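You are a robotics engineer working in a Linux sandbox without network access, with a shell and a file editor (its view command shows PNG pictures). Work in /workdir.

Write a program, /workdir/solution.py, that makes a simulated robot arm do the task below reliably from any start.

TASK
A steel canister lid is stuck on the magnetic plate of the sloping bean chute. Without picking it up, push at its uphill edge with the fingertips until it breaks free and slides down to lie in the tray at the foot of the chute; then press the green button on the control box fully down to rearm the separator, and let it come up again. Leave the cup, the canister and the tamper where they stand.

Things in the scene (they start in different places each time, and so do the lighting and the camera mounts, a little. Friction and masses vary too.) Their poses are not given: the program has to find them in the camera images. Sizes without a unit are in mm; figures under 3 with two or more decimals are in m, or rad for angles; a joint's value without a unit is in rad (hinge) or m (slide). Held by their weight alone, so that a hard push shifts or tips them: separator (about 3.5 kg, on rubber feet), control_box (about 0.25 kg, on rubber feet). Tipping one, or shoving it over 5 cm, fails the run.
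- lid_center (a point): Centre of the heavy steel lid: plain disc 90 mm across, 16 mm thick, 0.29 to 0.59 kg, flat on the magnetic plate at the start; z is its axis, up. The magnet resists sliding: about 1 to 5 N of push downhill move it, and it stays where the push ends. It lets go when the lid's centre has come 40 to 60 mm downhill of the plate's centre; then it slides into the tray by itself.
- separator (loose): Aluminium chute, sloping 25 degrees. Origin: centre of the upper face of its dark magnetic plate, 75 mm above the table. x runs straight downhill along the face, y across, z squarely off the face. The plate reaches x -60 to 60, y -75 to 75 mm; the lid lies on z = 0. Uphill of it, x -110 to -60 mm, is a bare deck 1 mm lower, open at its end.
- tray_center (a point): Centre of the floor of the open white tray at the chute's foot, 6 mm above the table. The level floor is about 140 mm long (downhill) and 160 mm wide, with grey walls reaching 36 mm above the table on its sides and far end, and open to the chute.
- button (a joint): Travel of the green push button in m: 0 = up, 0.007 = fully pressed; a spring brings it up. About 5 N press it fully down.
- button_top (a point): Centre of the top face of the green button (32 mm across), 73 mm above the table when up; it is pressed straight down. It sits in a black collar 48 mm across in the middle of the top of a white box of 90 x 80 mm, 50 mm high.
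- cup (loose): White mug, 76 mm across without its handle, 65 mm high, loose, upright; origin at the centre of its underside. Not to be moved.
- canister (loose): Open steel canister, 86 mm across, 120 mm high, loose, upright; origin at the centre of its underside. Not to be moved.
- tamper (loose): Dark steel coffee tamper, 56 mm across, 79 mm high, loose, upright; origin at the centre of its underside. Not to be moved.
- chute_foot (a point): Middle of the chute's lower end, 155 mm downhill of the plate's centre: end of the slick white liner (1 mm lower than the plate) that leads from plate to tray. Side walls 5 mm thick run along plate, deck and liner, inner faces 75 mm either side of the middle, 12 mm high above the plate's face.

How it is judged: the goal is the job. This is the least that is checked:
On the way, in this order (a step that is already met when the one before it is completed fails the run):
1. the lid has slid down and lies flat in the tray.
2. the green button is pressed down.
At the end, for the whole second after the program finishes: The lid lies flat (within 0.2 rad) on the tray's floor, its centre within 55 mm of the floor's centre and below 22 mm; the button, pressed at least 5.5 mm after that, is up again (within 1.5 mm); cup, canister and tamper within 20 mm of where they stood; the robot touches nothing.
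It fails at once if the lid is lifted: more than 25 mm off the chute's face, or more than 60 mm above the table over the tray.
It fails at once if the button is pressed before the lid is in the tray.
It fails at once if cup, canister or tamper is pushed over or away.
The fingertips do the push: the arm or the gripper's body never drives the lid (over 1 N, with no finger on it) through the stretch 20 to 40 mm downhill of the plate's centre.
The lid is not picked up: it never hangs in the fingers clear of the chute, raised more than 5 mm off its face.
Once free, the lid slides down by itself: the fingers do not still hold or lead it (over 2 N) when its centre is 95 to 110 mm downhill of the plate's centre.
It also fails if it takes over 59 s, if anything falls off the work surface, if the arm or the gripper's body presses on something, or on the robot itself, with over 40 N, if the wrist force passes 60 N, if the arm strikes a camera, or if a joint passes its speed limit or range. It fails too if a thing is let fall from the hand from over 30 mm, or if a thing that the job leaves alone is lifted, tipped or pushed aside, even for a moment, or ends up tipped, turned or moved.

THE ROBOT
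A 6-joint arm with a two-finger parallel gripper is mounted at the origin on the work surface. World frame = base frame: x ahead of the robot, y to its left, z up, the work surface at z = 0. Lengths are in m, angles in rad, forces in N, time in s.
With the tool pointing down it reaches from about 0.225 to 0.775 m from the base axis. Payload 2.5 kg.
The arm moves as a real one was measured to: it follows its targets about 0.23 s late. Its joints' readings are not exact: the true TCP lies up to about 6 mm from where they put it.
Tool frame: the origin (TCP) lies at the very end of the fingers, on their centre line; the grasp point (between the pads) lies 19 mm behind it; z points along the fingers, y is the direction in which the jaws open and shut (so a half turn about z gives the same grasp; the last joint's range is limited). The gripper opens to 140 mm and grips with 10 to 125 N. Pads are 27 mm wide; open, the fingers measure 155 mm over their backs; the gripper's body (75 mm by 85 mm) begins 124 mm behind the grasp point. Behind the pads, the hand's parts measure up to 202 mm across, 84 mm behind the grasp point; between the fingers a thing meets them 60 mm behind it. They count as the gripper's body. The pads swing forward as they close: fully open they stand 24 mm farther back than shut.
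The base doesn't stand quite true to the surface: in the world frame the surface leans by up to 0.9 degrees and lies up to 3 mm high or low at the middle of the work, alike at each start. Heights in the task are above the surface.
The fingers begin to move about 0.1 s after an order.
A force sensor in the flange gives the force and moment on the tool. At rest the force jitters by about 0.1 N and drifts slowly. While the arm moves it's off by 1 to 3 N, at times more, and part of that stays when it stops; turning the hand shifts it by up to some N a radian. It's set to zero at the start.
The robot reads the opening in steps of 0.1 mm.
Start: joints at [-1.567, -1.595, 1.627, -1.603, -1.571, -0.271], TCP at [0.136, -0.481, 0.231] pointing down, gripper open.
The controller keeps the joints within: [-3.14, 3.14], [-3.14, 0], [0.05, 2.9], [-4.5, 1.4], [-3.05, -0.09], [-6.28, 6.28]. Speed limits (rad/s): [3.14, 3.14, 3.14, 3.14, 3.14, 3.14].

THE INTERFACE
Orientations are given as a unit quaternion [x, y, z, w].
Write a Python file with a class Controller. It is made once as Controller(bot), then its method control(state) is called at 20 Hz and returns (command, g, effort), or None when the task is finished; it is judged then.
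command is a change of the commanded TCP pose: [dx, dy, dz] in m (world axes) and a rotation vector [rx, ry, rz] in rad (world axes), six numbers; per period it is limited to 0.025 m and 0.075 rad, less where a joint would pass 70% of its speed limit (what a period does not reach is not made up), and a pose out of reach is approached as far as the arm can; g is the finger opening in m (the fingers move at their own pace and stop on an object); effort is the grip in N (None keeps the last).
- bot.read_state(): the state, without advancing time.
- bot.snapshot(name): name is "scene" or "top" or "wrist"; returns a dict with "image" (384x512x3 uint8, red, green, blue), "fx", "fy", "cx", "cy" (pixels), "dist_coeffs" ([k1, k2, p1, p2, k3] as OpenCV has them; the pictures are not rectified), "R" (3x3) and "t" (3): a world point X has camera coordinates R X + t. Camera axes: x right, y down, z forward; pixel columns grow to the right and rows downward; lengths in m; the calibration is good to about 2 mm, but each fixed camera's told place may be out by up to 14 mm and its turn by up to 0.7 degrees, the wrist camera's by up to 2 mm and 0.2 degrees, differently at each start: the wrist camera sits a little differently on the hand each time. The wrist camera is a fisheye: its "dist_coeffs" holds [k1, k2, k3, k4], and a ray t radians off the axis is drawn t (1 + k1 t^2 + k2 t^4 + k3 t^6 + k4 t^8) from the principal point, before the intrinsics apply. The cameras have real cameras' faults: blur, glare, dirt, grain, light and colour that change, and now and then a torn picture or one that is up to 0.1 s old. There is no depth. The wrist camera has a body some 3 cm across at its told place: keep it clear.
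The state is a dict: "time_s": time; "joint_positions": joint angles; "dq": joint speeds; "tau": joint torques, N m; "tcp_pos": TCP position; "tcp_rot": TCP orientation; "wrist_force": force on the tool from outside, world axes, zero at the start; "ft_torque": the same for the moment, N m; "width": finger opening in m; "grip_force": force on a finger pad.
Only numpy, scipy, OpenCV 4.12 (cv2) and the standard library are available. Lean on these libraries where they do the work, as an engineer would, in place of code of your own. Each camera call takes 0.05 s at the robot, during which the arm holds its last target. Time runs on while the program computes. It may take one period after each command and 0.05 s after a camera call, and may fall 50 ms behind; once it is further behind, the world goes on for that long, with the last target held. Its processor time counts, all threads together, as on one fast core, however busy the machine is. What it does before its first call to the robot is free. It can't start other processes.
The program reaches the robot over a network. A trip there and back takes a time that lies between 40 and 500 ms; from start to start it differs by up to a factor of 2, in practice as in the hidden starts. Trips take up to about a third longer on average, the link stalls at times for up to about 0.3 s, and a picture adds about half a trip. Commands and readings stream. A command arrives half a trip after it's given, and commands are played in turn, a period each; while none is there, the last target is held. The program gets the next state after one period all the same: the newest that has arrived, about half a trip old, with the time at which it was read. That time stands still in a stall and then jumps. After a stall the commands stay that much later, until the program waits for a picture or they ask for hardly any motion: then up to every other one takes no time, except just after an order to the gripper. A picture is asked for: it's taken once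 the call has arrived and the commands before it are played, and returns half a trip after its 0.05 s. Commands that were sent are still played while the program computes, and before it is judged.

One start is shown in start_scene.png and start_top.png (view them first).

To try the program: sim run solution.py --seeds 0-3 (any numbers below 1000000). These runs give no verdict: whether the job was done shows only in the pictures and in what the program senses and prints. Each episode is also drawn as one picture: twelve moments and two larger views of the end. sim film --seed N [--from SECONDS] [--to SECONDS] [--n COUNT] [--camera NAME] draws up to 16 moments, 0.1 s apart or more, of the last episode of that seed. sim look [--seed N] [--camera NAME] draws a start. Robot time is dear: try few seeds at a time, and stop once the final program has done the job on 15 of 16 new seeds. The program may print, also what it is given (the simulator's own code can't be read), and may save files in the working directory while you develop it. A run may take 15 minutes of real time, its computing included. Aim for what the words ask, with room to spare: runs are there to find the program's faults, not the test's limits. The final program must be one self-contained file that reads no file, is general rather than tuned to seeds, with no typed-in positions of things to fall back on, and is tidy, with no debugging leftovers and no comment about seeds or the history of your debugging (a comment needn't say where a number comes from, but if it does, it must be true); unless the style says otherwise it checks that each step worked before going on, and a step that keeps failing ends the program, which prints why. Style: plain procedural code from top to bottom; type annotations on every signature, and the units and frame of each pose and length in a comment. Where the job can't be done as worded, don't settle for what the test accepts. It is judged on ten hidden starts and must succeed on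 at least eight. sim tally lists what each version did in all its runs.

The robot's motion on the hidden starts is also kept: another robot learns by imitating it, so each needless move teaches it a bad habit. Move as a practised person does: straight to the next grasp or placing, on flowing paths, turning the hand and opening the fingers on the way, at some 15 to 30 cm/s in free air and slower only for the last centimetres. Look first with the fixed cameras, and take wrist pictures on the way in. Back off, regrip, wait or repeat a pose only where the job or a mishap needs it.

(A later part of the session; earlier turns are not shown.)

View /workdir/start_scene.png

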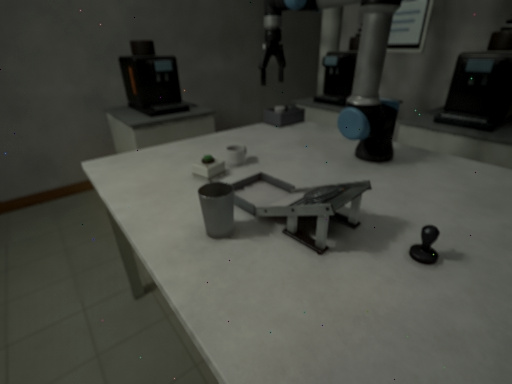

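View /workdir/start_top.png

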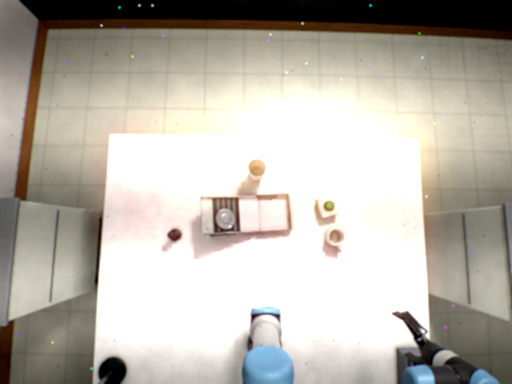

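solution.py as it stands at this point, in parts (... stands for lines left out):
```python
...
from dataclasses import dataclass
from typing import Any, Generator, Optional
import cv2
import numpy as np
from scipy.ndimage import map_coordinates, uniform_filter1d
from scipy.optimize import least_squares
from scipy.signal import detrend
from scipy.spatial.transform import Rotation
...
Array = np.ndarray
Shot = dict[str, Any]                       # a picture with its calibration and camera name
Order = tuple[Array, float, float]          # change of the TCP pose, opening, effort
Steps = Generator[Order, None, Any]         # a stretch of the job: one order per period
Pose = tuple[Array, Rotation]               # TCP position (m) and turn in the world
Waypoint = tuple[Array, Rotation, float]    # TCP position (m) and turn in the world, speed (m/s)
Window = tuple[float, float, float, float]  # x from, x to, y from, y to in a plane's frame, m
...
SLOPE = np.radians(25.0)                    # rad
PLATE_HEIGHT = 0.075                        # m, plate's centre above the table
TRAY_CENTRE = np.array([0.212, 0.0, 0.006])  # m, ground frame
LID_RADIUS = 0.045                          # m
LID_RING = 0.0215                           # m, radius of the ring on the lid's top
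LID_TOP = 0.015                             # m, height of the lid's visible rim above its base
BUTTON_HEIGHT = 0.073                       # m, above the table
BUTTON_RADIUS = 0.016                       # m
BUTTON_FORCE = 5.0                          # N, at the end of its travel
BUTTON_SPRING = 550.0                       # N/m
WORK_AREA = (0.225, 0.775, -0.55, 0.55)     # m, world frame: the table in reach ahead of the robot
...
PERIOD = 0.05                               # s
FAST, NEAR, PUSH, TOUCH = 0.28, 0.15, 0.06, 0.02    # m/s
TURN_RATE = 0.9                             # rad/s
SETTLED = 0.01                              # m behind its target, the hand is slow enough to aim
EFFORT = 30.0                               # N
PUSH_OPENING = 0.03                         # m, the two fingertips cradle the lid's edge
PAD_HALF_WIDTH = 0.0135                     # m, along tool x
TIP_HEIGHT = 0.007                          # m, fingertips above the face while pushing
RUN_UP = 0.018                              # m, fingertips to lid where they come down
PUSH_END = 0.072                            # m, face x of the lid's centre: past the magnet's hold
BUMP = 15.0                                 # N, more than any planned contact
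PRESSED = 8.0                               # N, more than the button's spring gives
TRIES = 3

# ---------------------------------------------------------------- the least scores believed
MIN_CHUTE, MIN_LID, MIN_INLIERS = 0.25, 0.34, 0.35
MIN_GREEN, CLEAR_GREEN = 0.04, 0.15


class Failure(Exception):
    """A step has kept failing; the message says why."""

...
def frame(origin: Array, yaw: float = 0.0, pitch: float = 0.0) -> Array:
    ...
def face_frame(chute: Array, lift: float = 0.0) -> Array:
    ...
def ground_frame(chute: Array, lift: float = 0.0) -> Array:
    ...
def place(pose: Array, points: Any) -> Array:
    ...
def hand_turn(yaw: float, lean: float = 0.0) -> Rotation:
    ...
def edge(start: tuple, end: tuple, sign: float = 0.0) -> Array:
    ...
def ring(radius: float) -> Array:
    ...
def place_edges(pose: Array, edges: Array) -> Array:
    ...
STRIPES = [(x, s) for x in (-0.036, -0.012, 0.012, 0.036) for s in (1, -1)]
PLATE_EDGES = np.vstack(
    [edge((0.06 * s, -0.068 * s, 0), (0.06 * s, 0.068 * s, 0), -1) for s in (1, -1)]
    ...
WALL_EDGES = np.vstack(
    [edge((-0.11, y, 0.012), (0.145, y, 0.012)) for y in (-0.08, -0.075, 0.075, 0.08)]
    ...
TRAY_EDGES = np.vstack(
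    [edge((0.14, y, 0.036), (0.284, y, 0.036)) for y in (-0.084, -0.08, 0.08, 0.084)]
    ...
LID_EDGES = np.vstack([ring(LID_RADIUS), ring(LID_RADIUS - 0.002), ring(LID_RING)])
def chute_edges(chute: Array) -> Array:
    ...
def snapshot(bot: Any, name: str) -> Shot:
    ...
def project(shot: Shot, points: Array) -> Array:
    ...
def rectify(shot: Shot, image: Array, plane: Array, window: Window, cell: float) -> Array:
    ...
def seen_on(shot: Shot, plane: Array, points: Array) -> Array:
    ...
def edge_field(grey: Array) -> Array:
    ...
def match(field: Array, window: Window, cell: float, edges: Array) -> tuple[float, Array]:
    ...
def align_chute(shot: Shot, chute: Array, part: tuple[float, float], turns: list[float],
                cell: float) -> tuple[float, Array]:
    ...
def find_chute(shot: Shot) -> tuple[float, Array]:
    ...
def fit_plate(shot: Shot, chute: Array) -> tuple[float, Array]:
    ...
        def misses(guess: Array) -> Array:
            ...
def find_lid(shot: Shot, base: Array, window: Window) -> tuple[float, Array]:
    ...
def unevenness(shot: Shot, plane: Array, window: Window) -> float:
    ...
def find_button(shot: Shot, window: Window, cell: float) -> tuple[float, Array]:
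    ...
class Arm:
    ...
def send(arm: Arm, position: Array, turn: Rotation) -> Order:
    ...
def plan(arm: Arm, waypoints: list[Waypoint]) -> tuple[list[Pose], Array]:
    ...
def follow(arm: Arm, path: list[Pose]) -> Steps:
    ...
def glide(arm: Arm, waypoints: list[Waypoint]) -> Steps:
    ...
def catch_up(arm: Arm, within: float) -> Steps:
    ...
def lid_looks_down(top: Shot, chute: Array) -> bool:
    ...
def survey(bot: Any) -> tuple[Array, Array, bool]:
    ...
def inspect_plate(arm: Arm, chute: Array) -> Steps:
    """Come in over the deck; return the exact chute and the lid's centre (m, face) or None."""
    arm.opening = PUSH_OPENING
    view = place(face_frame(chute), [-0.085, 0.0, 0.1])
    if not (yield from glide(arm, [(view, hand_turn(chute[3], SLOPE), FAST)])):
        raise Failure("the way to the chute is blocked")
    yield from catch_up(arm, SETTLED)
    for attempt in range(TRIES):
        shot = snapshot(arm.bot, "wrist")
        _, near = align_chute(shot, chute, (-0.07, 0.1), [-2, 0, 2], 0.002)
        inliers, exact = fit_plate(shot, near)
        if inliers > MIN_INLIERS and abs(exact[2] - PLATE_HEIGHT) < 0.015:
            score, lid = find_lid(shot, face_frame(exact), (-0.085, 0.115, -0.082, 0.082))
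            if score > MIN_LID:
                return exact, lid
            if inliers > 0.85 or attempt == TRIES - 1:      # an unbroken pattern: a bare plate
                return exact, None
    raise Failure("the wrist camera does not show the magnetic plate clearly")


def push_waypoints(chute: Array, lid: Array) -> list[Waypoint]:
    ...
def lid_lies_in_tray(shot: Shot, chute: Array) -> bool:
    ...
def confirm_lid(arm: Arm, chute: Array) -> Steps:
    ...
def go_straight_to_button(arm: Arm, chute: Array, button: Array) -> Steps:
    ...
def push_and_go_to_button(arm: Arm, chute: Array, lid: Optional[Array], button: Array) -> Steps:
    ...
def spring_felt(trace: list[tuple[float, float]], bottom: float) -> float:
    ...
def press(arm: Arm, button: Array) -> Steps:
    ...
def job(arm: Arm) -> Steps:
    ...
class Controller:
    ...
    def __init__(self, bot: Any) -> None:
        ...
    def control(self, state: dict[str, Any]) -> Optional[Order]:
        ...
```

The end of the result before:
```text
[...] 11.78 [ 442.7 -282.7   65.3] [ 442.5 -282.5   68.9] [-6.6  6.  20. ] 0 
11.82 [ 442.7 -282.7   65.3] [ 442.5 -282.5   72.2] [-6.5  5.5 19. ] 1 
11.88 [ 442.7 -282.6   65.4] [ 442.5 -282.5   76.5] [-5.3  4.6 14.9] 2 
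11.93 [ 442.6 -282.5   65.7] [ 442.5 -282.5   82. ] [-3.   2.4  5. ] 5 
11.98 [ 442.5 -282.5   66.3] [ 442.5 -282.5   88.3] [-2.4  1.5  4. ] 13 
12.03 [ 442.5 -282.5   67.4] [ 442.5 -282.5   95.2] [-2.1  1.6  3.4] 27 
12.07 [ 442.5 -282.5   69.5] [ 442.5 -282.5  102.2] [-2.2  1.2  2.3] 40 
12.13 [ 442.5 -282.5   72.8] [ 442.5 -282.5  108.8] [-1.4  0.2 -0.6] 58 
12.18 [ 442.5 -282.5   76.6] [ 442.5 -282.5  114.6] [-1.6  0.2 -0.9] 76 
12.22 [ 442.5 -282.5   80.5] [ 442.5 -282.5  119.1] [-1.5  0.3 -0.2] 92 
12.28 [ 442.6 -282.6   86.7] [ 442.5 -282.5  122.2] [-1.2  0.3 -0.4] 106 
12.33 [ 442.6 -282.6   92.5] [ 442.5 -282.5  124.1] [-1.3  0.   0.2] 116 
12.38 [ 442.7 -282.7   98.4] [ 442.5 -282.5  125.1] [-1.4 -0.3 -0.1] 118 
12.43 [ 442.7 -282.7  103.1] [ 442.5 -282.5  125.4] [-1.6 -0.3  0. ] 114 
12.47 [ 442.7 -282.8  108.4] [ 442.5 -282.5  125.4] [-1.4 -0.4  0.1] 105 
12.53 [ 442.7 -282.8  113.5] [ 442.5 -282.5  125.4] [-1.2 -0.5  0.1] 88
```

```bash
cd /workdir; sed -i 's/= 0.25, 0.34, 0.35/= 0.25, 0.36, 0.35/; s/\[-0.085, 0.0, 0.1\]/[-0.09, 0.0, 0.1]/; s/(-0.085, 0.115, -0.082, 0.082)/(-0.095, 0.115, -0.082, 0.082)/' solution.py
cat solution.py devtail.py > rec.py; cat >> rec.py <<'E'
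lid_looks_down=lambda top,chute: True
_pw=push_waypoints; _n=[0]
def push_waypoints(chute,lid):
    _n[0]+=1
    w=_pw(chute,lid)
    return w if _n[0]>1 else [(p+[0,0,.025],r,v) for p,r,v in w]
E
sim run rec.py --seeds 24; sim film --seed 21 --from 5.3 --to 6.8 --n 16 --camera wrist | tee /tmp/o; cp $(awk '{print $2}' /tmp/o) m2.png; cat solution.py
```

View /workdir/m2.png

```text
seed 24: ran (22.2 s, 0.38 s of it while the program computed)
  peaks (forces smoothed over 0.04 s; joint_speed as a share of its limit): {'wrist_N': 12.98, 'joint_speed': 0.36}
  printed:
       find_chute [0.398, [0.5275, 0.1524, 0.075, -1.5359]]
       find_button [0.6999, [0.629, -0.298, 0.073]]
       align_chute [0.804, [0.534, 0.1366, 0.075, -1.5359]]
       find_lid [0.2362, [0.035, -0.032]]
       align_chute [0.8163, [0.534, 0.1366, 0.075, -1.5359]]
       find_lid [0.2312, [0.028, -0.034]]
       align_chute [0.8058, [0.534, 0.1366, 0.075, -1.5359]]
       find_lid [0.2311, [0.025, -0.035]]
       align_chute [0.6918, [0.5452, 0.1315, 0.075, -1.5708]]
       fit_plate [0.6629, [0.5447, 0.1329, 0.0747, -1.5599]]
       find_lid [0.7461, [-0.02, 0.003]]
       align_chute [0.8311, [0.5387, 0.1348, 0.0747, -1.5599]]
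       find_lid [0.25, [0.036, -0.031]]
       align_chute [0.7623, [0.5467, 0.1329, 0.0747, -1.5599]]
       find_lid [0.2455, [-0.024, 0.034]]
       align_chute [0.7886, [0.5467, 0.1329, 0.0747, -1.5599]]
       find_lid [0.2487, [0.03, 0.032]]
       align_chute [0.7023, [0.5467, 0.1329, 0.0747, -1.5599]]
       fit_plate [0.6376, [0.5443, 0.1329, 0.0743, -1.5574]]
       find_lid [0.7409, [-0.02, 0.004]]
       align_chute [0.7964, [0.5383, 0.1328, 0.0743, -1.5574]]
       find_lid [0.8167, [0.017, 0.007]]
    The lid was pushed and lies in the tray.
       find_button [0.2684, [0.64, -0.326, 0.073]]
       spring_felt [3.5769]
       spring_felt [2.5053]
    The button was pressed to its stop and came up again.
       /workdir/d/r_1799221148.394.pkl
seed 24 drawn, picture: /workdir/pics/film_21_24.png
1 run
picture: /workdir/pics/part_4_21.png
"""Push the lid off the chute's magnetic plate into the tray, then press the green button.

Units are m, rad, s and N throughout. Frames (4x4 matrices, frame -> world):
  world   the robot's base: x ahead, y left, z up.
  face    centre of the magnetic plate: x downhill along the face, y across, z off the face.
  ground  on the table below the plate's centre: x level towards the tray, y across, z up.
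  tool    the TCP: z along the fingers, y along the jaws' travel; the wrist camera is on +x.
A "chute" is the separator's pose [x, y, z, yaw]: the plate's centre in the world, and the
heading of the downhill direction about world z.
"""
from dataclasses import dataclass
from typing import Any, Generator, Optional

import cv2
import numpy as np
from scipy.ndimage import map_coordinates, uniform_filter1d
from scipy.optimize import least_squares
from scipy.signal import detrend
from scipy.spatial.transform import Rotation

cv2.setNumThreads(1)

Array = np.ndarray
Shot = dict[str, Any]                       # a picture with its calibration and camera name
Order = tuple[Array, float, float]          # change of the TCP pose, opening, effort
Steps = Generator[Order, None, Any]         # a stretch of the job: one order per period
Pose = tuple[Array, Rotation]               # TCP position (m) and turn in the world
Waypoint = tuple[Array, Rotation, float]    # TCP position (m) and turn in the world, speed (m/s)
Window = tuple[float, float, float, float]  # x from, x to, y from, y to in a plane's frame, m

# ---------------------------------------------------------------- the things
SLOPE = np.radians(25.0)                    # rad
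PLATE_HEIGHT = 0.075                        # m, plate's centre above the table
TRAY_CENTRE = np.array([0.212, 0.0, 0.006])  # m, ground frame
LID_RADIUS = 0.045                          # m
LID_RING = 0.0215                           # m, radius of the ring on the lid's top
LID_TOP = 0.015                             # m, height of the lid's visible rim above its base
BUTTON_HEIGHT = 0.073                       # m, above the table
BUTTON_RADIUS = 0.016                       # m
BUTTON_FORCE = 5.0                          # N, at the end of its travel
BUTTON_SPRING = 550.0                       # N/m
WORK_AREA = (0.225, 0.775, -0.55, 0.55)     # m, world frame: the table in reach ahead of the robot

# ---------------------------------------------------------------- the motion
PERIOD = 0.05                               # s
FAST, NEAR, PUSH, TOUCH = 0.28, 0.15, 0.06, 0.02    # m/s
TURN_RATE = 0.9                             # rad/s
SETTLED = 0.01                              # m behind its target, the hand is slow enough to aim
EFFORT = 30.0                               # N
PUSH_OPENING = 0.03                         # m, the two fingertips cradle the lid's edge
PAD_HALF_WIDTH = 0.0135                     # m, along tool x
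TIP_HEIGHT = 0.007                          # m, fingertips above the face while pushing
RUN_UP = 0.018                              # m, fingertips to lid where they come down
PUSH_END = 0.072                            # m, face x of the lid's centre: past the magnet's hold
BUMP = 15.0                                 # N, more than any planned contact
PRESSED = 8.0                               # N, more than the button's spring gives
TRIES = 3

# ---------------------------------------------------------------- the least scores believed
MIN_CHUTE, MIN_LID, MIN_INLIERS = 0.25, 0.36, 0.35
MIN_GREEN, CLEAR_GREEN = 0.04, 0.15


class Failure(Exception):
    """A step has kept failing; the message says why."""


# ================================================================ geometry
def frame(origin: Array, yaw: float = 0.0, pitch: float = 0.0) -> Array:
    """Frame at origin (m, world), turned by yaw about z, then by pitch about its y (rad)."""
    pose = np.eye(4)
    pose[:3, :3] = Rotation.from_euler("ZY", [yaw, pitch]).as_matrix()
    pose[:3, 3] = origin
    return pose


def face_frame(chute: Array, lift: float = 0.0) -> Array:
    """The face frame, moved lift (m) off the face."""
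    return frame(chute[:3], chute[3], SLOPE) @ frame(np.array([0.0, 0.0, lift]))


def ground_frame(chute: Array, lift: float = 0.0) -> Array:
    """The ground frame, moved lift (m) up."""
    return frame(chute[:3] + [0.0, 0.0, lift - PLATE_HEIGHT], chute[3])


def place(pose: Array, points: Any) -> Array:
    """Points (m) given in a frame, in the world."""
    return np.asarray(points) @ pose[:3, :3].T + pose[:3, 3]


def hand_turn(yaw: float, lean: float = 0.0) -> Rotation:
    """Tool turn in the world: fingers down, camera side heading yaw, leaning that way (rad)."""
    return Rotation.from_euler("ZYX", [yaw, lean, np.pi])


def edge(start: tuple, end: tuple, sign: float = 0.0) -> Array:
    """Rows [point (m), unit direction, sign] along a straight edge, 4 mm apart.

    Seen from above, sign is 1 if the edge's left is the brighter side, -1 if its right is,
    and 0 if either may be.
    """
    span = np.subtract(end, start)
    length = np.linalg.norm(span)
    count = round(length / 0.004)
    points = start + np.outer((np.arange(count) + 0.5) / count, span)
    return np.c_[points, np.tile(np.r_[span / length, sign], (count, 1))]


def ring(radius: float) -> Array:
    """Edge rows of a circle of this radius (m) about the origin in the plane z = 0."""
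    angle = np.linspace(0.0, 2 * np.pi, round(radius * 3000), endpoint=False)
    cos, sin, zero = np.cos(angle), np.sin(angle), 0 * angle
    return np.c_[radius * cos, radius * sin, zero, -sin, cos, zero, zero]


def place_edges(pose: Array, edges: Array) -> Array:
    """Edge rows given in a frame, in the world."""
    return np.c_[place(pose, edges[:, :3]), edges[:, 3:6] @ pose[:3, :3].T, edges[:, 6]]


# Face frame, m: the dark plate's two ends, and the outlines of its four lighter stripes.
STRIPES = [(x, s) for x in (-0.036, -0.012, 0.012, 0.036) for s in (1, -1)]
PLATE_EDGES = np.vstack(
    [edge((0.06 * s, -0.068 * s, 0), (0.06 * s, 0.068 * s, 0), -1) for s in (1, -1)]
    + [edge((x + 0.006 * s, -0.068 * s, 0), (x + 0.006 * s, 0.068 * s, 0), 1) for x, s in STRIPES]
    + [edge((x + 0.004 * s, 0.072 * s, 0), (x - 0.004 * s, 0.072 * s, 0), 1) for x, s in STRIPES])
# Face frame, m: the tops of the side walls, the deck's open end and the chute's foot.
WALL_EDGES = np.vstack(
    [edge((-0.11, y, 0.012), (0.145, y, 0.012)) for y in (-0.08, -0.075, 0.075, 0.08)]
    + [edge((x, -0.075, -0.001), (x, 0.075, -0.001)) for x in (-0.11, 0.155)])
# Ground frame, m: the tops of the tray's walls.
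TRAY_EDGES = np.vstack(
    [edge((0.14, y, 0.036), (0.284, y, 0.036)) for y in (-0.084, -0.08, 0.08, 0.084)]
    + [edge((x, -0.082, 0.036), (x, 0.082, 0.036)) for x in (0.282, 0.286)])
# About the lid's centre, m: its bevelled rim and the ring on its top.
LID_EDGES = np.vstack([ring(LID_RADIUS), ring(LID_RADIUS - 0.002), ring(LID_RING)])


def chute_edges(chute: Array) -> Array:
    """All edge rows of the separator, in the world."""
    return np.vstack([place_edges(face_frame(chute), np.vstack([PLATE_EDGES, WALL_EDGES])),
                      place_edges(ground_frame(chute), TRAY_EDGES)])


# ================================================================ cameras
def snapshot(bot: Any, name: str) -> Shot:
    """A picture, with its camera matrix, camera centre (m, world) and lens model added."""
    shot = dict(bot.snapshot(name))
    shot["K"] = np.array([[shot["fx"], 0, shot["cx"]], [0, shot["fy"], shot["cy"]], [0, 0, 1.0]])
    shot["centre"] = -shot["R"].T @ shot["t"]
    shot["lens"] = cv2.fisheye if name == "wrist" else cv2
    shot["grey"] = shot["image"].astype(np.float32).mean(axis=2)
    return shot


def project(shot: Shot, points: Array) -> Array:
    """Pixels of world points (m)."""
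    in_camera = (points @ shot["R"].T + shot["t"]).reshape(-1, 1, 3)
    pixels, _ = shot["lens"].projectPoints(in_camera, np.zeros(3), np.zeros(3),
                                           shot["K"], shot["dist_coeffs"])
    return pixels.reshape(-1, 2)


def rectify(shot: Shot, image: Array, plane: Array, window: Window, cell: float) -> Array:
    """The image laid on z = 0 of a frame: columns along x, rows along y, cell (m) apart."""
    x0, x1, y0, y1 = window
    size = (round((x1 - x0) / cell) + 1, round((y1 - y0) / cell) + 1)
    to_camera = shot["R"] @ np.c_[plane[:3, :2] * cell, place(plane, [x0, y0, 0]) - shot["centre"]]
    maps = shot["lens"].initUndistortRectifyMap(shot["K"], shot["dist_coeffs"],
                                                np.linalg.inv(to_camera), np.eye(3), size,
                                                cv2.CV_32FC1)
    return cv2.remap(image, *maps, cv2.INTER_LINEAR, borderMode=cv2.BORDER_REPLICATE)


def seen_on(shot: Shot, plane: Array, points: Array) -> Array:
    """Where the camera sees world points on z = 0 of a frame: x and y (m) in that frame."""
    inverse = np.linalg.inv(plane)
    eye, local = place(inverse, shot["centre"]), place(inverse, points)
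    return eye[:2] + (local[:, :2] - eye[:2]) * (eye[2] / (eye[2] - local[:, 2:]))


# ================================================================ finding things
def edge_field(grey: Array) -> Array:
    """Per pixel, the gradient's direction and its doubled angle, whatever the contrast."""
    smooth = cv2.GaussianBlur(grey, (0, 0), 0.7)
    gx, gy = (cv2.Sobel(smooth, cv2.CV_32F, i, 1 - i, scale=1 / 8) for i in (1, 0))
    size = cv2.magnitude(gx, gy) + 1e-6
    noise = max(3.0 * float(np.median(size[::3, ::3])), 0.6)
    weight = size ** 2 / (size ** 2 + noise ** 2)
    cos, sin = gx / size, gy / size
    return cv2.merge([weight * cos, weight * sin,
                      weight * (cos * cos - sin * sin), weight * 2 * cos * sin])


def match(field: Array, window: Window, cell: float, edges: Array) -> tuple[float, Array]:
    """Score (up to 1) and shift (m, in the field's plane) that best lay edges on the field."""
    low = edges[:, :2].min(axis=0)
    columns, rows = np.rint((edges[:, :2] - low) / cell).astype(int).T
    normal = np.arctan2(edges[:, 4], edges[:, 3]) + np.pi / 2
    sign, either = edges[:, 6], edges[:, 6] == 0
    template = np.zeros((rows.max() + 1, columns.max() + 1, 4), np.float32)
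    np.add.at(template, (rows, columns),
              np.c_[sign * np.cos(normal), sign * np.sin(normal),
                    either * np.cos(2 * normal), either * np.sin(2 * normal)])
    _, score, _, corner = cv2.minMaxLoc(cv2.matchTemplate(field, template, cv2.TM_CCORR))
    return score / len(edges), np.array(corner) * cell + [window[0], window[2]] - low


def align_chute(shot: Shot, chute: Array, part: tuple[float, float], turns: list[float],
                cell: float) -> tuple[float, Array]:
    """Score and pose of the chute within 4 cm of a guess, trying changes of yaw (degrees).

    Only the edges between the two values of ground x (m) in part are used.
    """
    plane = ground_frame(chute, 0.05)
    edges = chute_edges(chute)
    along = place(np.linalg.inv(plane), edges[:, :3])[:, 0]
    used = (along > part[0]) & (along < part[1])
    x, y = seen_on(shot, plane, edges[used, :3]).T
    window = (x.min() - 0.04, x.max() + 0.04, y.min() - 0.04, y.max() + 0.04)
    field = edge_field(rectify(shot, shot["grey"], plane, window, cell))
    found = []
    for turn in np.radians(turns):
        edges = chute_edges(chute + [0, 0, 0, turn])[used]
        flat = place_edges(np.linalg.inv(plane), edges)
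        flat[:, :2] = seen_on(shot, plane, edges[:, :3])
        score, shift = match(field, window, cell, flat)
        found.append((score, chute + np.r_[plane[:3, :2] @ shift, turn]))
    return max(found, key=lambda item: item[0])


def find_chute(shot: Shot) -> tuple[float, Array]:
    """Score and pose of the chute anywhere in the work area, from the top camera."""
    cell = 0.005
    field = edge_field(rectify(shot, shot["grey"], frame(np.array([0, 0, 0.06])), WORK_AREA, cell))
    found = []
    for yaw in np.radians(np.arange(-180, 180, 5)):
        chute = np.array([0.0, 0.0, PLATE_HEIGHT, yaw])
        score, shift = match(field, WORK_AREA, cell, chute_edges(chute))
        found.append((score, chute + np.r_[shift, 0, 0]))
    found.sort(key=lambda item: -item[0])
    return max((align_chute(shot, chute, (-0.12, 0.3), [-3, -2, -1, 0, 1, 2, 3], 0.003)
                for _, chute in found[:3]), key=lambda item: item[0])


def fit_plate(shot: Shot, chute: Array) -> tuple[float, Array]:
    """Fit the plate's edges in a wrist picture: the share of them that agree, and the pose."""
    points, across = PLATE_EDGES[:, :3], PLATE_EDGES[:, 6:] * np.cross([0, 0, 1], PLATE_EDGES[:, 3:6])
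    smooth = cv2.GaussianBlur(shot["grey"], (0, 0), 0.8)
    fit = np.r_[chute, 0.0]                 # the pose, and how far light bleeds into dark (pixels)
    for reach in (5.0, 2.5):                # pixels searched either side of each edge
        pixels = project(shot, place(face_frame(fit), points))
        normal = project(shot, place(face_frame(fit), points + 0.001 * across)) - pixels
        normal /= np.linalg.norm(normal, axis=1, keepdims=True)
        offsets = np.arange(-reach, reach + 0.1, 0.25)
        probes = pixels[:, None] + offsets[:, None] * normal[:, None]
        ahead, behind = (map_coordinates(smooth, (probes + s * normal[:, None]).T[::-1],
                                         order=1, mode="nearest").T for s in (0.7, -0.7))
        rise = ahead - behind
        best = rise.argmax(axis=1)
        good = (best > 0) & (best < len(offsets) - 1) & (rise.max(axis=1) > 1.0)
        seen = probes[np.arange(len(points)), best]

        def misses(guess: Array) -> Array:
            error = project(shot, place(face_frame(guess), points)) - seen
            return np.r_[((error * normal).sum(axis=1) - guess[4])[good],
                         (guess[2] - PLATE_HEIGHT) / 0.01]

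        fit = least_squares(misses, fit, loss="cauchy", f_scale=0.5, max_nfev=8,
                            x_scale=[0.001, 0.001, 0.003, 0.01, 1.0]).x
    return float(np.sum(np.abs(misses(fit)[:-1]) < 0.8)) / len(points), fit[:4]


def find_lid(shot: Shot, base: Array, window: Window) -> tuple[float, Array]:
    """Score and centre (x, y in m, in that frame) of the lid lying on z = 0 of the base frame."""
    plane, cell = base @ frame(np.array([0.0, 0.0, LID_TOP])), 0.001
    field = edge_field(rectify(shot, shot["grey"], plane, window, cell))
    return match(field, window, cell, LID_EDGES)


def unevenness(shot: Shot, plane: Array, window: Window) -> float:
    """How much the brightness varies across the chute: a bare plate or tray floor has little."""
    patch = rectify(shot, cv2.GaussianBlur(shot["grey"], (0, 0), 0.6), plane, window, 0.004)
    return float(detrend(patch, axis=0).std()) + 0.1


def find_button(shot: Shot, window: Window, cell: float) -> tuple[float, Array]:
    """Score and top centre (m, world) of the greenest button-sized spot in a world window."""
    plane = frame(np.array([0.0, 0.0, BUTTON_HEIGHT]))
    colour = rectify(shot, cv2.medianBlur(shot["image"], 3), plane, window, cell)
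    light = np.log(colour.astype(np.float32) + 12.0)
    light -= cv2.blur(light, (round(0.2 / cell),) * 2)      # takes out the lighting's tint
    green = light[..., 1] - np.maximum(light[..., 0], light[..., 2])
    radius = BUTTON_RADIUS / cell
    spot, around = (cv2.GaussianBlur(green, (0, 0), k * radius) for k in (0.5, 1.5))
    _, score, _, (column, row) = cv2.minMaxLoc(spot - around)
    return score, place(plane, [window[0] + column * cell, window[2] + row * cell, 0.0])


# ================================================================ moving
@dataclass
class Arm:
    """The robot, its newest state and what it was last told."""
    bot: Any
    state: dict[str, Any]
    position: Array                         # m, commanded TCP in the world
    turn: Rotation                          # commanded tool turn in the world
    opening: float                          # m, commanded


def send(arm: Arm, position: Array, turn: Rotation) -> Order:
    """The order that takes the commanded TCP to this pose (m, world)."""
    change = np.r_[position - arm.position, (turn * arm.turn.inv()).as_rotvec()]
    arm.position, arm.turn = position, turn
    return change, arm.opening, EFFORT


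def plan(arm: Arm, waypoints: list[Waypoint]) -> tuple[list[Pose], Array]:
    """One pose per period through the waypoints, corners rounded, and each waypoint's index."""
    times, knots = [0.0], [np.r_[arm.position, arm.turn.as_quat()]]
    for position, turn, speed in waypoints:
        last, quaternion = knots[-1], turn.as_quat()
        angle = (turn * Rotation.from_quat(last[3:]).inv()).magnitude()
        times.append(times[-1] + max(np.linalg.norm(position - last[:3]) / speed,
                                     angle / TURN_RATE, PERIOD))
        knots.append(np.r_[position, quaternion * np.copysign(1.0, quaternion @ last[3:])])
    clock = np.arange(-3 * PERIOD, times[-1] + 5 * PERIOD, PERIOD)
    path = np.column_stack([np.interp(clock, times, column) for column in np.transpose(knots)])
    for _ in range(2):
        path = uniform_filter1d(path, 5, axis=0, mode="nearest")
    path[-1] = knots[-1]
    return [(row[:3], Rotation.from_quat(row[3:])) for row in path], np.searchsorted(clock, times[1:])


def follow(arm: Arm, path: list[Pose]) -> Steps:
    """Play a path. If the hand bumps into something, rise clear of it and return False."""
    rest = arm.state["wrist_force"]
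    for position, turn in path:
        if np.linalg.norm(arm.state["wrist_force"] - rest) > BUMP:
            print("The hand bumped into something; backing off.")
            clear = arm.state["tcp_pos"] + [0.0, 0.0, 0.06]
            for _ in range(15):
                gap = clear - arm.position
                yield send(arm, arm.position + gap / max(np.linalg.norm(gap) / 0.02, 1.0), arm.turn)
            return False
        yield send(arm, position, turn)
    return True


def glide(arm: Arm, waypoints: list[Waypoint]) -> Steps:
    """Move through the waypoints; False after a bump."""
    return (yield from follow(arm, plan(arm, waypoints)[0]))


def catch_up(arm: Arm, within: float) -> Steps:
    """Hold the target until the lagging arm is this near to it (m)."""
    for _ in range(40):
        if np.linalg.norm(arm.state["tcp_pos"] - arm.position) < within:
            return
        yield send(arm, arm.position, arm.turn)
    raise Failure("the arm does not reach its target")


# ================================================================ the job
def lid_looks_down(top: Shot, chute: Array) -> bool:
    """Whether the top picture clearly shows a bare plate and something in the tray."""
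    plate = unevenness(top, face_frame(chute), (-0.05, 0.05, -0.06, 0.06))
    tray = unevenness(top, ground_frame(chute, 0.01), (0.16, 0.26, -0.055, 0.055))
    return plate < 0.5 * tray


def survey(bot: Any) -> tuple[Array, Array, bool]:
    """From the fixed cameras: the chute, the button's top (m, world), and if the lid is down."""
    for _ in range(TRIES):
        top = snapshot(bot, "top")
        chute_score, chute = find_chute(top)
        green, button = find_button(top, WORK_AREA, 0.004)
        if green < CLEAR_GREEN:
            green, button = max((green, button),
                                find_button(snapshot(bot, "scene"), WORK_AREA, 0.004),
                                key=lambda item: item[0])
        if chute_score > MIN_CHUTE and green > MIN_GREEN:
            # The lid may have slid off by itself during the search, hence a fresh picture.
            down = lid_looks_down(top, chute) or lid_looks_down(snapshot(bot, "top"), chute)
            return chute, button, down
    raise Failure("the fixed cameras do not show the chute and the button")


def inspect_plate(arm: Arm, chute: Array) -> Steps:
    """Come in over the deck; return the exact chute and the lid's centre (m, face) or None."""
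    arm.opening = PUSH_OPENING
    view = place(face_frame(chute), [-0.09, 0.0, 0.1])
    if not (yield from glide(arm, [(view, hand_turn(chute[3], SLOPE), FAST)])):
        raise Failure("the way to the chute is blocked")
    yield from catch_up(arm, SETTLED)
    for attempt in range(TRIES):
        shot = snapshot(arm.bot, "wrist")
        _, near = align_chute(shot, chute, (-0.07, 0.1), [-2, 0, 2], 0.002)
        inliers, exact = fit_plate(shot, near)
        if inliers > MIN_INLIERS and abs(exact[2] - PLATE_HEIGHT) < 0.015:
            score, lid = find_lid(shot, face_frame(exact), (-0.095, 0.115, -0.082, 0.082))
            if score > MIN_LID:
                return exact, lid
            if inliers > 0.85 or attempt == TRIES - 1:      # an unbroken pattern: a bare plate
                return exact, None
    raise Failure("the wrist camera does not show the magnetic plate clearly")


def push_waypoints(chute: Array, lid: Array) -> list[Waypoint]:
    """Down behind the lid's centre (m, face), along the face until it is free, and up again."""
    behind = np.sqrt(LID_RADIUS ** 2 - (PUSH_OPENING / 2) ** 2) + PAD_HALF_WIDTH    # m, TCP to centre
    start, end = lid[0] - behind - RUN_UP, max(PUSH_END, lid[0] + 0.015) - behind   # m, face x
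    stroke = [(start - 0.003, 0.025, NEAR), (start, TIP_HEIGHT, PUSH),
              (end, TIP_HEIGHT, PUSH), (end + 0.008, 0.035, NEAR)]
    return [(place(face_frame(chute), [x, lid[1], z]), hand_turn(chute[3], SLOPE), speed)
            for x, z, speed in stroke]


def lid_lies_in_tray(shot: Shot, chute: Array) -> bool:
    """Whether a wrist picture shows the whole lid on the tray's floor."""
    _, seen = align_chute(shot, chute, (0.09, 0.3), [0], 0.002)
    score, lid = find_lid(shot, ground_frame(seen) @ frame(TRAY_CENTRE), (-0.12, 0.085, -0.09, 0.09))
    return score > MIN_LID and lid[0] > -0.035 and np.linalg.norm(lid) < 0.052


def confirm_lid(arm: Arm, chute: Array) -> Steps:
    """A wrist picture that shows the lid in the tray, or None; looks again at rest if need be."""
    for _ in range(TRIES):
        shot = snapshot(arm.bot, "wrist")
        if lid_lies_in_tray(shot, chute):
            return shot
        yield from catch_up(arm, 0.002)
    return None


def go_straight_to_button(arm: Arm, chute: Array, button: Array) -> Steps:
    """Approach the button (m, world) with the tray in view beside it.

    Returns a wrist picture of the button, or None if the lid is not in the tray after all.
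    """
    aside = (place(ground_frame(chute), TRAY_CENTRE) - button) * [1, 1, 0]
    aside /= np.linalg.norm(aside)
    ahead = np.cross(aside, [0, 0, 1])
    ahead *= np.copysign(1.0, ahead @ button)
    view = button - 0.08 * ahead + 0.04 * aside + [0.0, 0.0, 0.125]
    arm.opening = 0.0
    if not (yield from glide(arm, [(view, hand_turn(np.arctan2(ahead[1], ahead[0])), FAST)])):
        raise Failure("the way to the button is blocked")
    yield from catch_up(arm, SETTLED)
    return (yield from confirm_lid(arm, chute))


def push_and_go_to_button(arm: Arm, chute: Array, lid: Optional[Array], button: Array) -> Steps:
    """Push the lid (m, face) if there is one, then fly over the tray to the button (m, world).

    Returns a wrist picture of the button, or None if the lid was not seen in the tray on the way.
    """
    ground, upright = ground_frame(chute), hand_turn(chute[3])
    stroke = [] if lid is None else push_waypoints(chute, lid)
    over_tray = place(ground, [0.085, 0.0, 0.19])
    view = button - 0.06 * ground[:3, 0] + [0.0, 0.0, 0.09]
    path, marks = plan(arm, stroke + [(over_tray, upright, FAST), (view, upright, FAST)])
    picture = marks[-2] + 7                 # by then the lagging hand has the whole tray in view
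    if not (yield from follow(arm, path[:picture])):
        return None
    if (yield from confirm_lid(arm, chute)) is None:
        return None
    arm.opening = 0.0
    if not (yield from follow(arm, path[picture:])):
        raise Failure("the way to the button is blocked")
    yield from catch_up(arm, SETTLED)
    return snapshot(arm.bot, "wrist")


def spring_felt(trace: list[tuple[float, float]], bottom: float) -> float:
    """Mean force (N) 2 to 4 mm above the bottom (m) in a trace of (TCP height, upward force)."""
    heights, forces = np.transpose(sorted(trace))
    return float(np.interp(bottom + np.array([0.002, 0.003, 0.004]), heights, forces).mean())


def press(arm: Arm, button: Array) -> Steps:
    """Press the button's top (m, world) to its stop and lift off; True if it went and came."""
    up = np.array([0.0, 0.0, 1.0])
    path, marks = plan(arm, [(button + 0.04 * up, arm.turn, FAST),
                             (button + 0.012 * up, arm.turn, NEAR), (button, arm.turn, TOUCH)])
    if not (yield from follow(arm, path[:marks[1] + 4])):
        return False

    # Down. The target leads the lagging hand by about the travel that the spring's force says
    # is left, so the hand meets the stop gently.
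    idle, down = [], []
    for _ in range(100):
        height = arm.state["tcp_pos"][2]
        if height > button[2] + 0.007 or not idle:
            idle.append(arm.state["wrist_force"][2])
            rest = float(np.median(idle[-5:]))
        force = arm.state["wrist_force"][2] - rest
        down.append((height, force))
        if force > PRESSED or height < button[2] - 0.02:
            break
        lead = max((BUTTON_FORCE - force) / BUTTON_SPRING + 0.0006, 0.0016)
        step = np.clip(height - lead - arm.position[2], -TOUCH * PERIOD,
                       TOUCH * PERIOD if force > 2.0 else 0.0)
        yield send(arm, arm.position + step * up, arm.turn)

    # Up, slowly while the button follows the fingertips.
    bottom = np.r_[arm.position[:2], height]
    path, _ = plan(arm, [(bottom + 0.008 * up, arm.turn, PUSH), (bottom + 0.06 * up, arm.turn, NEAR)])
    back = []
    for position, turn in path:
        back.append((arm.state["tcp_pos"][2], arm.state["wrist_force"][2] - rest))
        yield send(arm, position, turn)
    yield from catch_up(arm, 0.03)
    return force > PRESSED and spring_felt(down, height) > 1.5 and spring_felt(back, height) > 0.6


def job(arm: Arm) -> Steps:
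    """The whole task, top to bottom."""
    chute, button, lid_down = survey(arm.bot)

    # The lid. A picture of the button is only had once the lid has been seen in the tray.
    shot, pushed = None, False
    if lid_down:
        shot = yield from go_straight_to_button(arm, chute, button)
    for _ in range(TRIES):
        if shot is None:
            chute, lid = yield from inspect_plate(arm, chute)
            pushed = pushed or lid is not None
            shot = yield from push_and_go_to_button(arm, chute, lid, button)
    if shot is None:
        raise Failure("the lid is not seen lying in the tray, so the button is left alone")
    print("The lid was pushed and lies in the tray." if pushed else
          "NO PUSH was made: the lid was not stuck on the plate but had slid into the tray.")

    # The button.
    near = (button[0] - 0.1, button[0] + 0.1, button[1] - 0.1, button[1] + 0.1)     # m, world
    for _ in range(TRIES):
        green, button = find_button(shot, near, 0.0015)
        if green > MIN_GREEN and (yield from press(arm, button)):
            print("The button was pressed to its stop and came up again.")
            return
        yield from catch_up(arm, 0.002)
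        shot = snapshot(arm.bot, "wrist")
    raise Failure("the button was not felt to go fully down and come up again"
                  if green > MIN_GREEN else "the wrist camera does not show the green button")


class Controller:
    """Plays the job, one order per period."""

    def __init__(self, bot: Any) -> None:
        state = bot.read_state()
        self.arm = Arm(bot, state, np.array(state["tcp_pos"]),
                       Rotation.from_quat(state["tcp_rot"]), state["width"])
        self.steps = job(self.arm)

    def control(self, state: dict[str, Any]) -> Optional[Order]:
        """The next order, or None once the job is done or given up."""
        self.arm.state = state
        try:
            return next(self.steps, None)
        except Failure as reason:
            print(f"Stopped: {reason}.")
            return None
```

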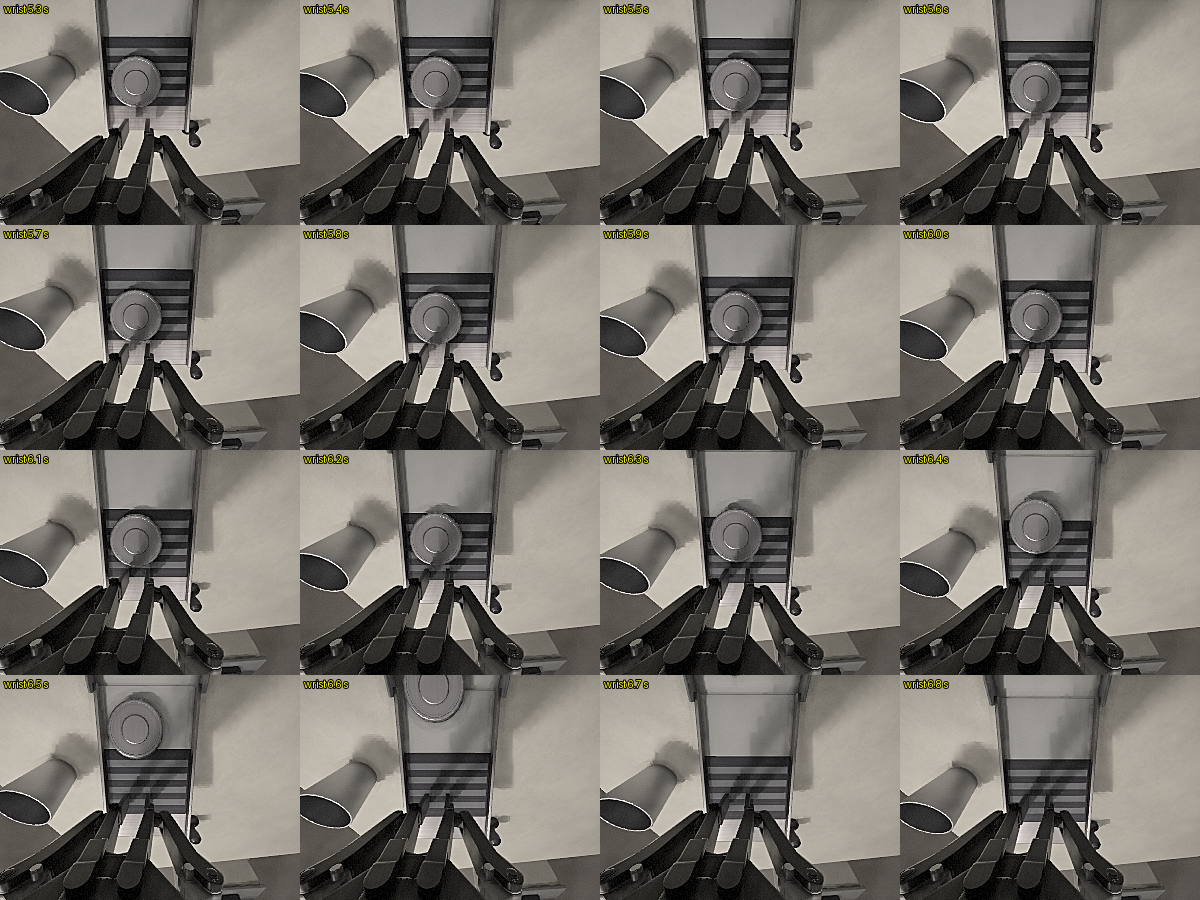

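```bash
cd /workdir; python3 - <<'E'
s=open('solution.py').read()
def rep(a,b):
    global s
    assert s.count(a)==1,a
    s=s.replace(a,b)
rep('''button.

Units are''','''button.

The magnet does not always hold the lid. If the lid is seen to lie in the tray already, there is
nothing to push: the program prints that no push was made and only presses the button.

Units are''')
rep('''def face_frame(chute: Array, lift: float = 0.0) -> Array:
    """The face frame, moved lift (m) off the face."""
    return frame(chute[:3], chute[3], SLOPE) @ frame(np.array([0.0, 0.0, lift]))''','''def face_frame(chute: Array) -> Array:
    """The face frame of a chute."""
    return frame(chute[:3], chute[3], SLOPE)''')
rep('"""The ground frame, moved','"""The ground frame of a chute, moved')
rep("a picture with its calibration and camera name","a picture with its calibration")
rep("# change of the TCP pose, opening, effort","# change of the TCP pose (world), opening (m), effort (N)")
rep("N, more than any planned contact","N, well above what pushing the lid takes")
rep("def edge(start: tuple, end: tuple,","def edge(start: tuple[float, ...], end: tuple[float, ...],")
rep('''    cell = 0.005
''','''    cell = 0.005                            # m, on a level plane at the chute's middle height
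''')
rep('''    points, across = PLATE_EDGES[:, :3], PLATE_EDGES[:, 6:] * np.cross([0, 0, 1], PLATE_EDGES[:, 3:6])
''','''    points = PLATE_EDGES[:, :3]             # m, face frame
    across = PLATE_EDGES[:, 6:] * np.cross([0, 0, 1], PLATE_EDGES[:, 3:6])      # towards the light
''')
rep('''(-0.05, 0.05, -0.06, 0.06))
''','''(-0.05, 0.05, -0.06, 0.06))          # m, face
''')
rep('''(0.16, 0.26, -0.055, 0.055))
''','''(0.16, 0.26, -0.055, 0.055))   # m, ground
''')
rep('''[-0.09, 0.0, 0.1])
''','''[-0.09, 0.0, 0.1])      # m, world: above the deck
''')
rep('''(end + 0.008, 0.035, NEAR)]
''','''(end + 0.008, 0.035, NEAR)]         # face x and z (m), speed
''')
rep('''    score, lid = find_lid(shot, ground_frame(seen) @ frame(TRAY_CENTRE), (-0.12, 0.085, -0.09, 0.09))
''','''    floor = ground_frame(seen) @ frame(TRAY_CENTRE)
    score, lid = find_lid(shot, floor, (-0.12, 0.085, -0.09, 0.09))     # m, from the floor's centre
''')
rep('''[0.0, 0.0, 0.125]
''','''[0.0, 0.0, 0.125]     # m, world
''')
rep('''[0.085, 0.0, 0.19])
    view = button - 0.06 * ground[:3, 0] + [0.0, 0.0, 0.09]
''','''[0.085, 0.0, 0.19])       # m, world: the camera is over the tray
    view = button_view(button, upright)
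''')
rep('''def go_straight_to_button''','''def button_view(button: Array, turn: Rotation) -> Array:
    """TCP position (m, world) from which the fingers do not hide the button (m, world)."""
    return button + turn.apply([-0.06, 0.0, -0.09])


def go_straight_to_button''')
rep("    bottom = np.r_[arm.position[:2], height]\n","    bottom = np.r_[arm.position[:2], height]        # m, world\n")
rep("        height = arm.state[\"tcp_pos\"][2]\n","        height = arm.state[\"tcp_pos\"][2]            # m, world z\n")
rep("0.0006, 0.0016)\n","0.0006, 0.0016)     # m\n")
rep('''    for _ in range(TRIES):
        green, button = find_button(shot, near, 0.0015)
        if green > MIN_GREEN and (yield from press(arm, button)):
            print("The button was pressed to its stop and came up again.")
            return
        yield from catch_up''','''    for _ in range(TRIES):
        green, exact = find_button(shot, near, 0.0015)
        if green > MIN_GREEN and (yield from press(arm, exact)):
            print("The button was pressed to its stop and came up again.")
            return
        yield from glide(arm, [(button_view(button, arm.turn), arm.turn, NEAR)])
        yield from catch_up''')
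open('solution.py','w').write(s)
E
sim run solution.py --seeds 1000-1007 | tee final.log | grep -v printed;  sim run solution.py --seeds 1008-1015 | tee -a final.log | grep -v printed
```

```text
seed 1000: ran (7.37 s, 0.34 s of it while the program computed)
  peaks (forces smoothed over 0.04 s; joint_speed as a share of its limit): {'wrist_N': 18.94, 'joint_speed': 0.2}
    NO PUSH was made: the lid was not stuck on the plate but had slid into the tray.
    The button was pressed to its stop and came up again.
seed 1001: ran (13.31 s, 0.36 s of it while the program computed)
  peaks (forces smoothed over 0.04 s; joint_speed as a share of its limit): {'wrist_N': 1.45, 'joint_speed': 0.29}
    NO PUSH was made: the lid was not stuck on the plate but had slid into the tray.
    Stopped: the wrist camera does not show the green button.
seed 1002: ran (8.04 s, 0.36 s of it while the program computed)
  peaks (forces smoothed over 0.04 s; joint_speed as a share of its limit): {'wrist_N': 14.03, 'joint_speed': 0.16}
    NO PUSH was made: the lid was not stuck on the plate but had slid into the tray.
    The button was pressed to its stop and came up again.
seed 1003: ran (7.92 s, 0.36 s of it while the program computed)
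  peaks (forces smoothed over 0.04 s; joint_speed as a share of its limit): {'wrist_N': 13.95, 'joint_speed': 0.17}
    NO PUSH was made: the lid was not stuck on the plate but had slid into the tray.
    The button was pressed to its stop and came up again.
seed 1004: ran (7.27 s, 0.34 s of it while the program computed)
  peaks (forces smoothed over 0.04 s; joint_speed as a share of its limit): {'wrist_N': 19.81, 'joint_speed': 0.2}
    NO PUSH was made: the lid was not stuck on the plate but had slid into the tray.
    The button was pressed to its stop and came up again.
seed 1005: ran (7.82 s, 0.39 s of it while the program computed)
  peaks (forces smoothed over 0.04 s; joint_speed as a share of its limit): {'wrist_N': 13.57, 'joint_speed': 0.16}
    NO PUSH was made: the lid was not stuck on the plate but had slid into the tray.
    The button was pressed to its stop and came up again.
seed 1006: ran (7.63 s, 0.38 s of it while the program computed)
  peaks (forces smoothed over 0.04 s; joint_speed as a share of its limit): {'wrist_N': 17.97, 'joint_speed': 0.19}
    NO PUSH was made: the lid was not stuck on the plate but had slid into the tray.
    The button was pressed to its stop and came up again.
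seed 1007: ran (14.54 s, 0.37 s of it while the program computed)
  peaks (forces smoothed over 0.04 s; joint_speed as a share of its limit): {'wrist_N': 17.86, 'joint_speed': 0.25}
    The lid was pushed and lies in the tray.
    The button was pressed to its stop and came up again.
seed 1000 drawn, picture: /workdir/pics/film_29_1000.png
seed 1001 drawn, picture: /workdir/pics/film_29_1001.png
seed 1002 drawn, picture: /workdir/pics/film_29_1002.png
seed 1003 drawn, picture: /workdir/pics/film_29_1003.png
seed 1004 drawn, picture: /workdir/pics/film_29_1004.png
seed 1005 drawn, picture: /workdir/pics/film_29_1005.png
seed 1006 drawn, picture: /workdir/pics/film_29_1006.png
seed 1007 drawn, picture: /workdir/pics/film_29_1007.png
8 run
seed 1008: ran (11.86 s, 0.36 s of it while the program computed)
  peaks (forces smoothed over 0.04 s; joint_speed as a share of its limit): {'wrist_N': 14.67, 'joint_speed': 0.23}
    NO PUSH was made: the lid was not stuck on the plate but had slid into the tray.
    The button was pressed to its stop and came up again.
seed 1009: ran (8.14 s, 0.39 s of it while the program computed)
  peaks (forces smoothed over 0.04 s; joint_speed as a share of its limit): {'wrist_N': 13.59, 'joint_speed': 0.18}
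    NO PUSH was made: the lid was not stuck on the plate but had slid into the tray.
    The button was pressed to its stop and came up again.
seed 1010: ran (7.44 s, 0.38 s of it while the program computed)
  peaks (forces smoothed over 0.04 s; joint_speed as a share of its limit): {'wrist_N': 19.44, 'joint_speed': 0.21}
    NO PUSH was made: the lid was not stuck on the plate but had slid into the tray.
    The button was pressed to its stop and came up again.
seed 1011: ran (7.4 s, 0.36 s of it while the program computed)
  peaks (forces smoothed over 0.04 s; joint_speed as a share of its limit): {'wrist_N': 17.53, 'joint_speed': 0.18}
    NO PUSH was made: the lid was not stuck on the plate but had slid into the tray.
    The button was pressed to its stop and came up again.
seed 1012: ran (7.35 s, 0.33 s of it while the program computed)
  peaks (forces smoothed over 0.04 s; joint_speed as a share of its limit): {'wrist_N': 17.4, 'joint_speed': 0.2}
    NO PUSH was made: the lid was not stuck on the plate but had slid into the tray.
    The button was pressed to its stop and came up again.
seed 1013: ran (13.49 s, 0.36 s of it while the program computed)
  peaks (forces smoothed over 0.04 s; joint_speed as a share of its limit): {'wrist_N': 12.87, 'joint_speed': 0.23}
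    The lid was pushed and lies in the tray.
    The button was pressed to its stop and came up again.
seed 1014: ran (7.48 s, 0.38 s of it while the program computed)
  peaks (forces smoothed over 0.04 s; joint_speed as a share of its limit): {'wrist_N': 13.75, 'joint_speed': 0.19}
    NO PUSH was made: the lid was not stuck on the plate but had slid into the tray.
    The button was pressed to its stop and came up again.
seed 1015: ran (8.22 s, 0.37 s of it while the program computed)
  peaks (forces smoothed over 0.04 s; joint_speed as a share of its limit): {'wrist_N': 12.64, 'joint_speed': 0.17}
    NO PUSH was made: the lid was not stuck on the plate but had slid into the tray.
    The button was pressed to its stop and came up again.
seed 1008 drawn, picture: /workdir/pics/film_37_1008.png
seed 1009 drawn, picture: /workdir/pics/film_37_1009.png
seed 1010 drawn, picture: /workdir/pics/film_37_1010.png
seed 1011 drawn, picture: /workdir/pics/film_37_1011.png
seed 1012 drawn, picture: /workdir/pics/film_37_1012.png
seed 1013 drawn, picture: /workdir/pics/film_37_1013.png
seed 1014 drawn, picture: /workdir/pics/film_37_1014.png
seed 1015 drawn, picture: /workdir/pics/film_37_1015.png
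8 run
```

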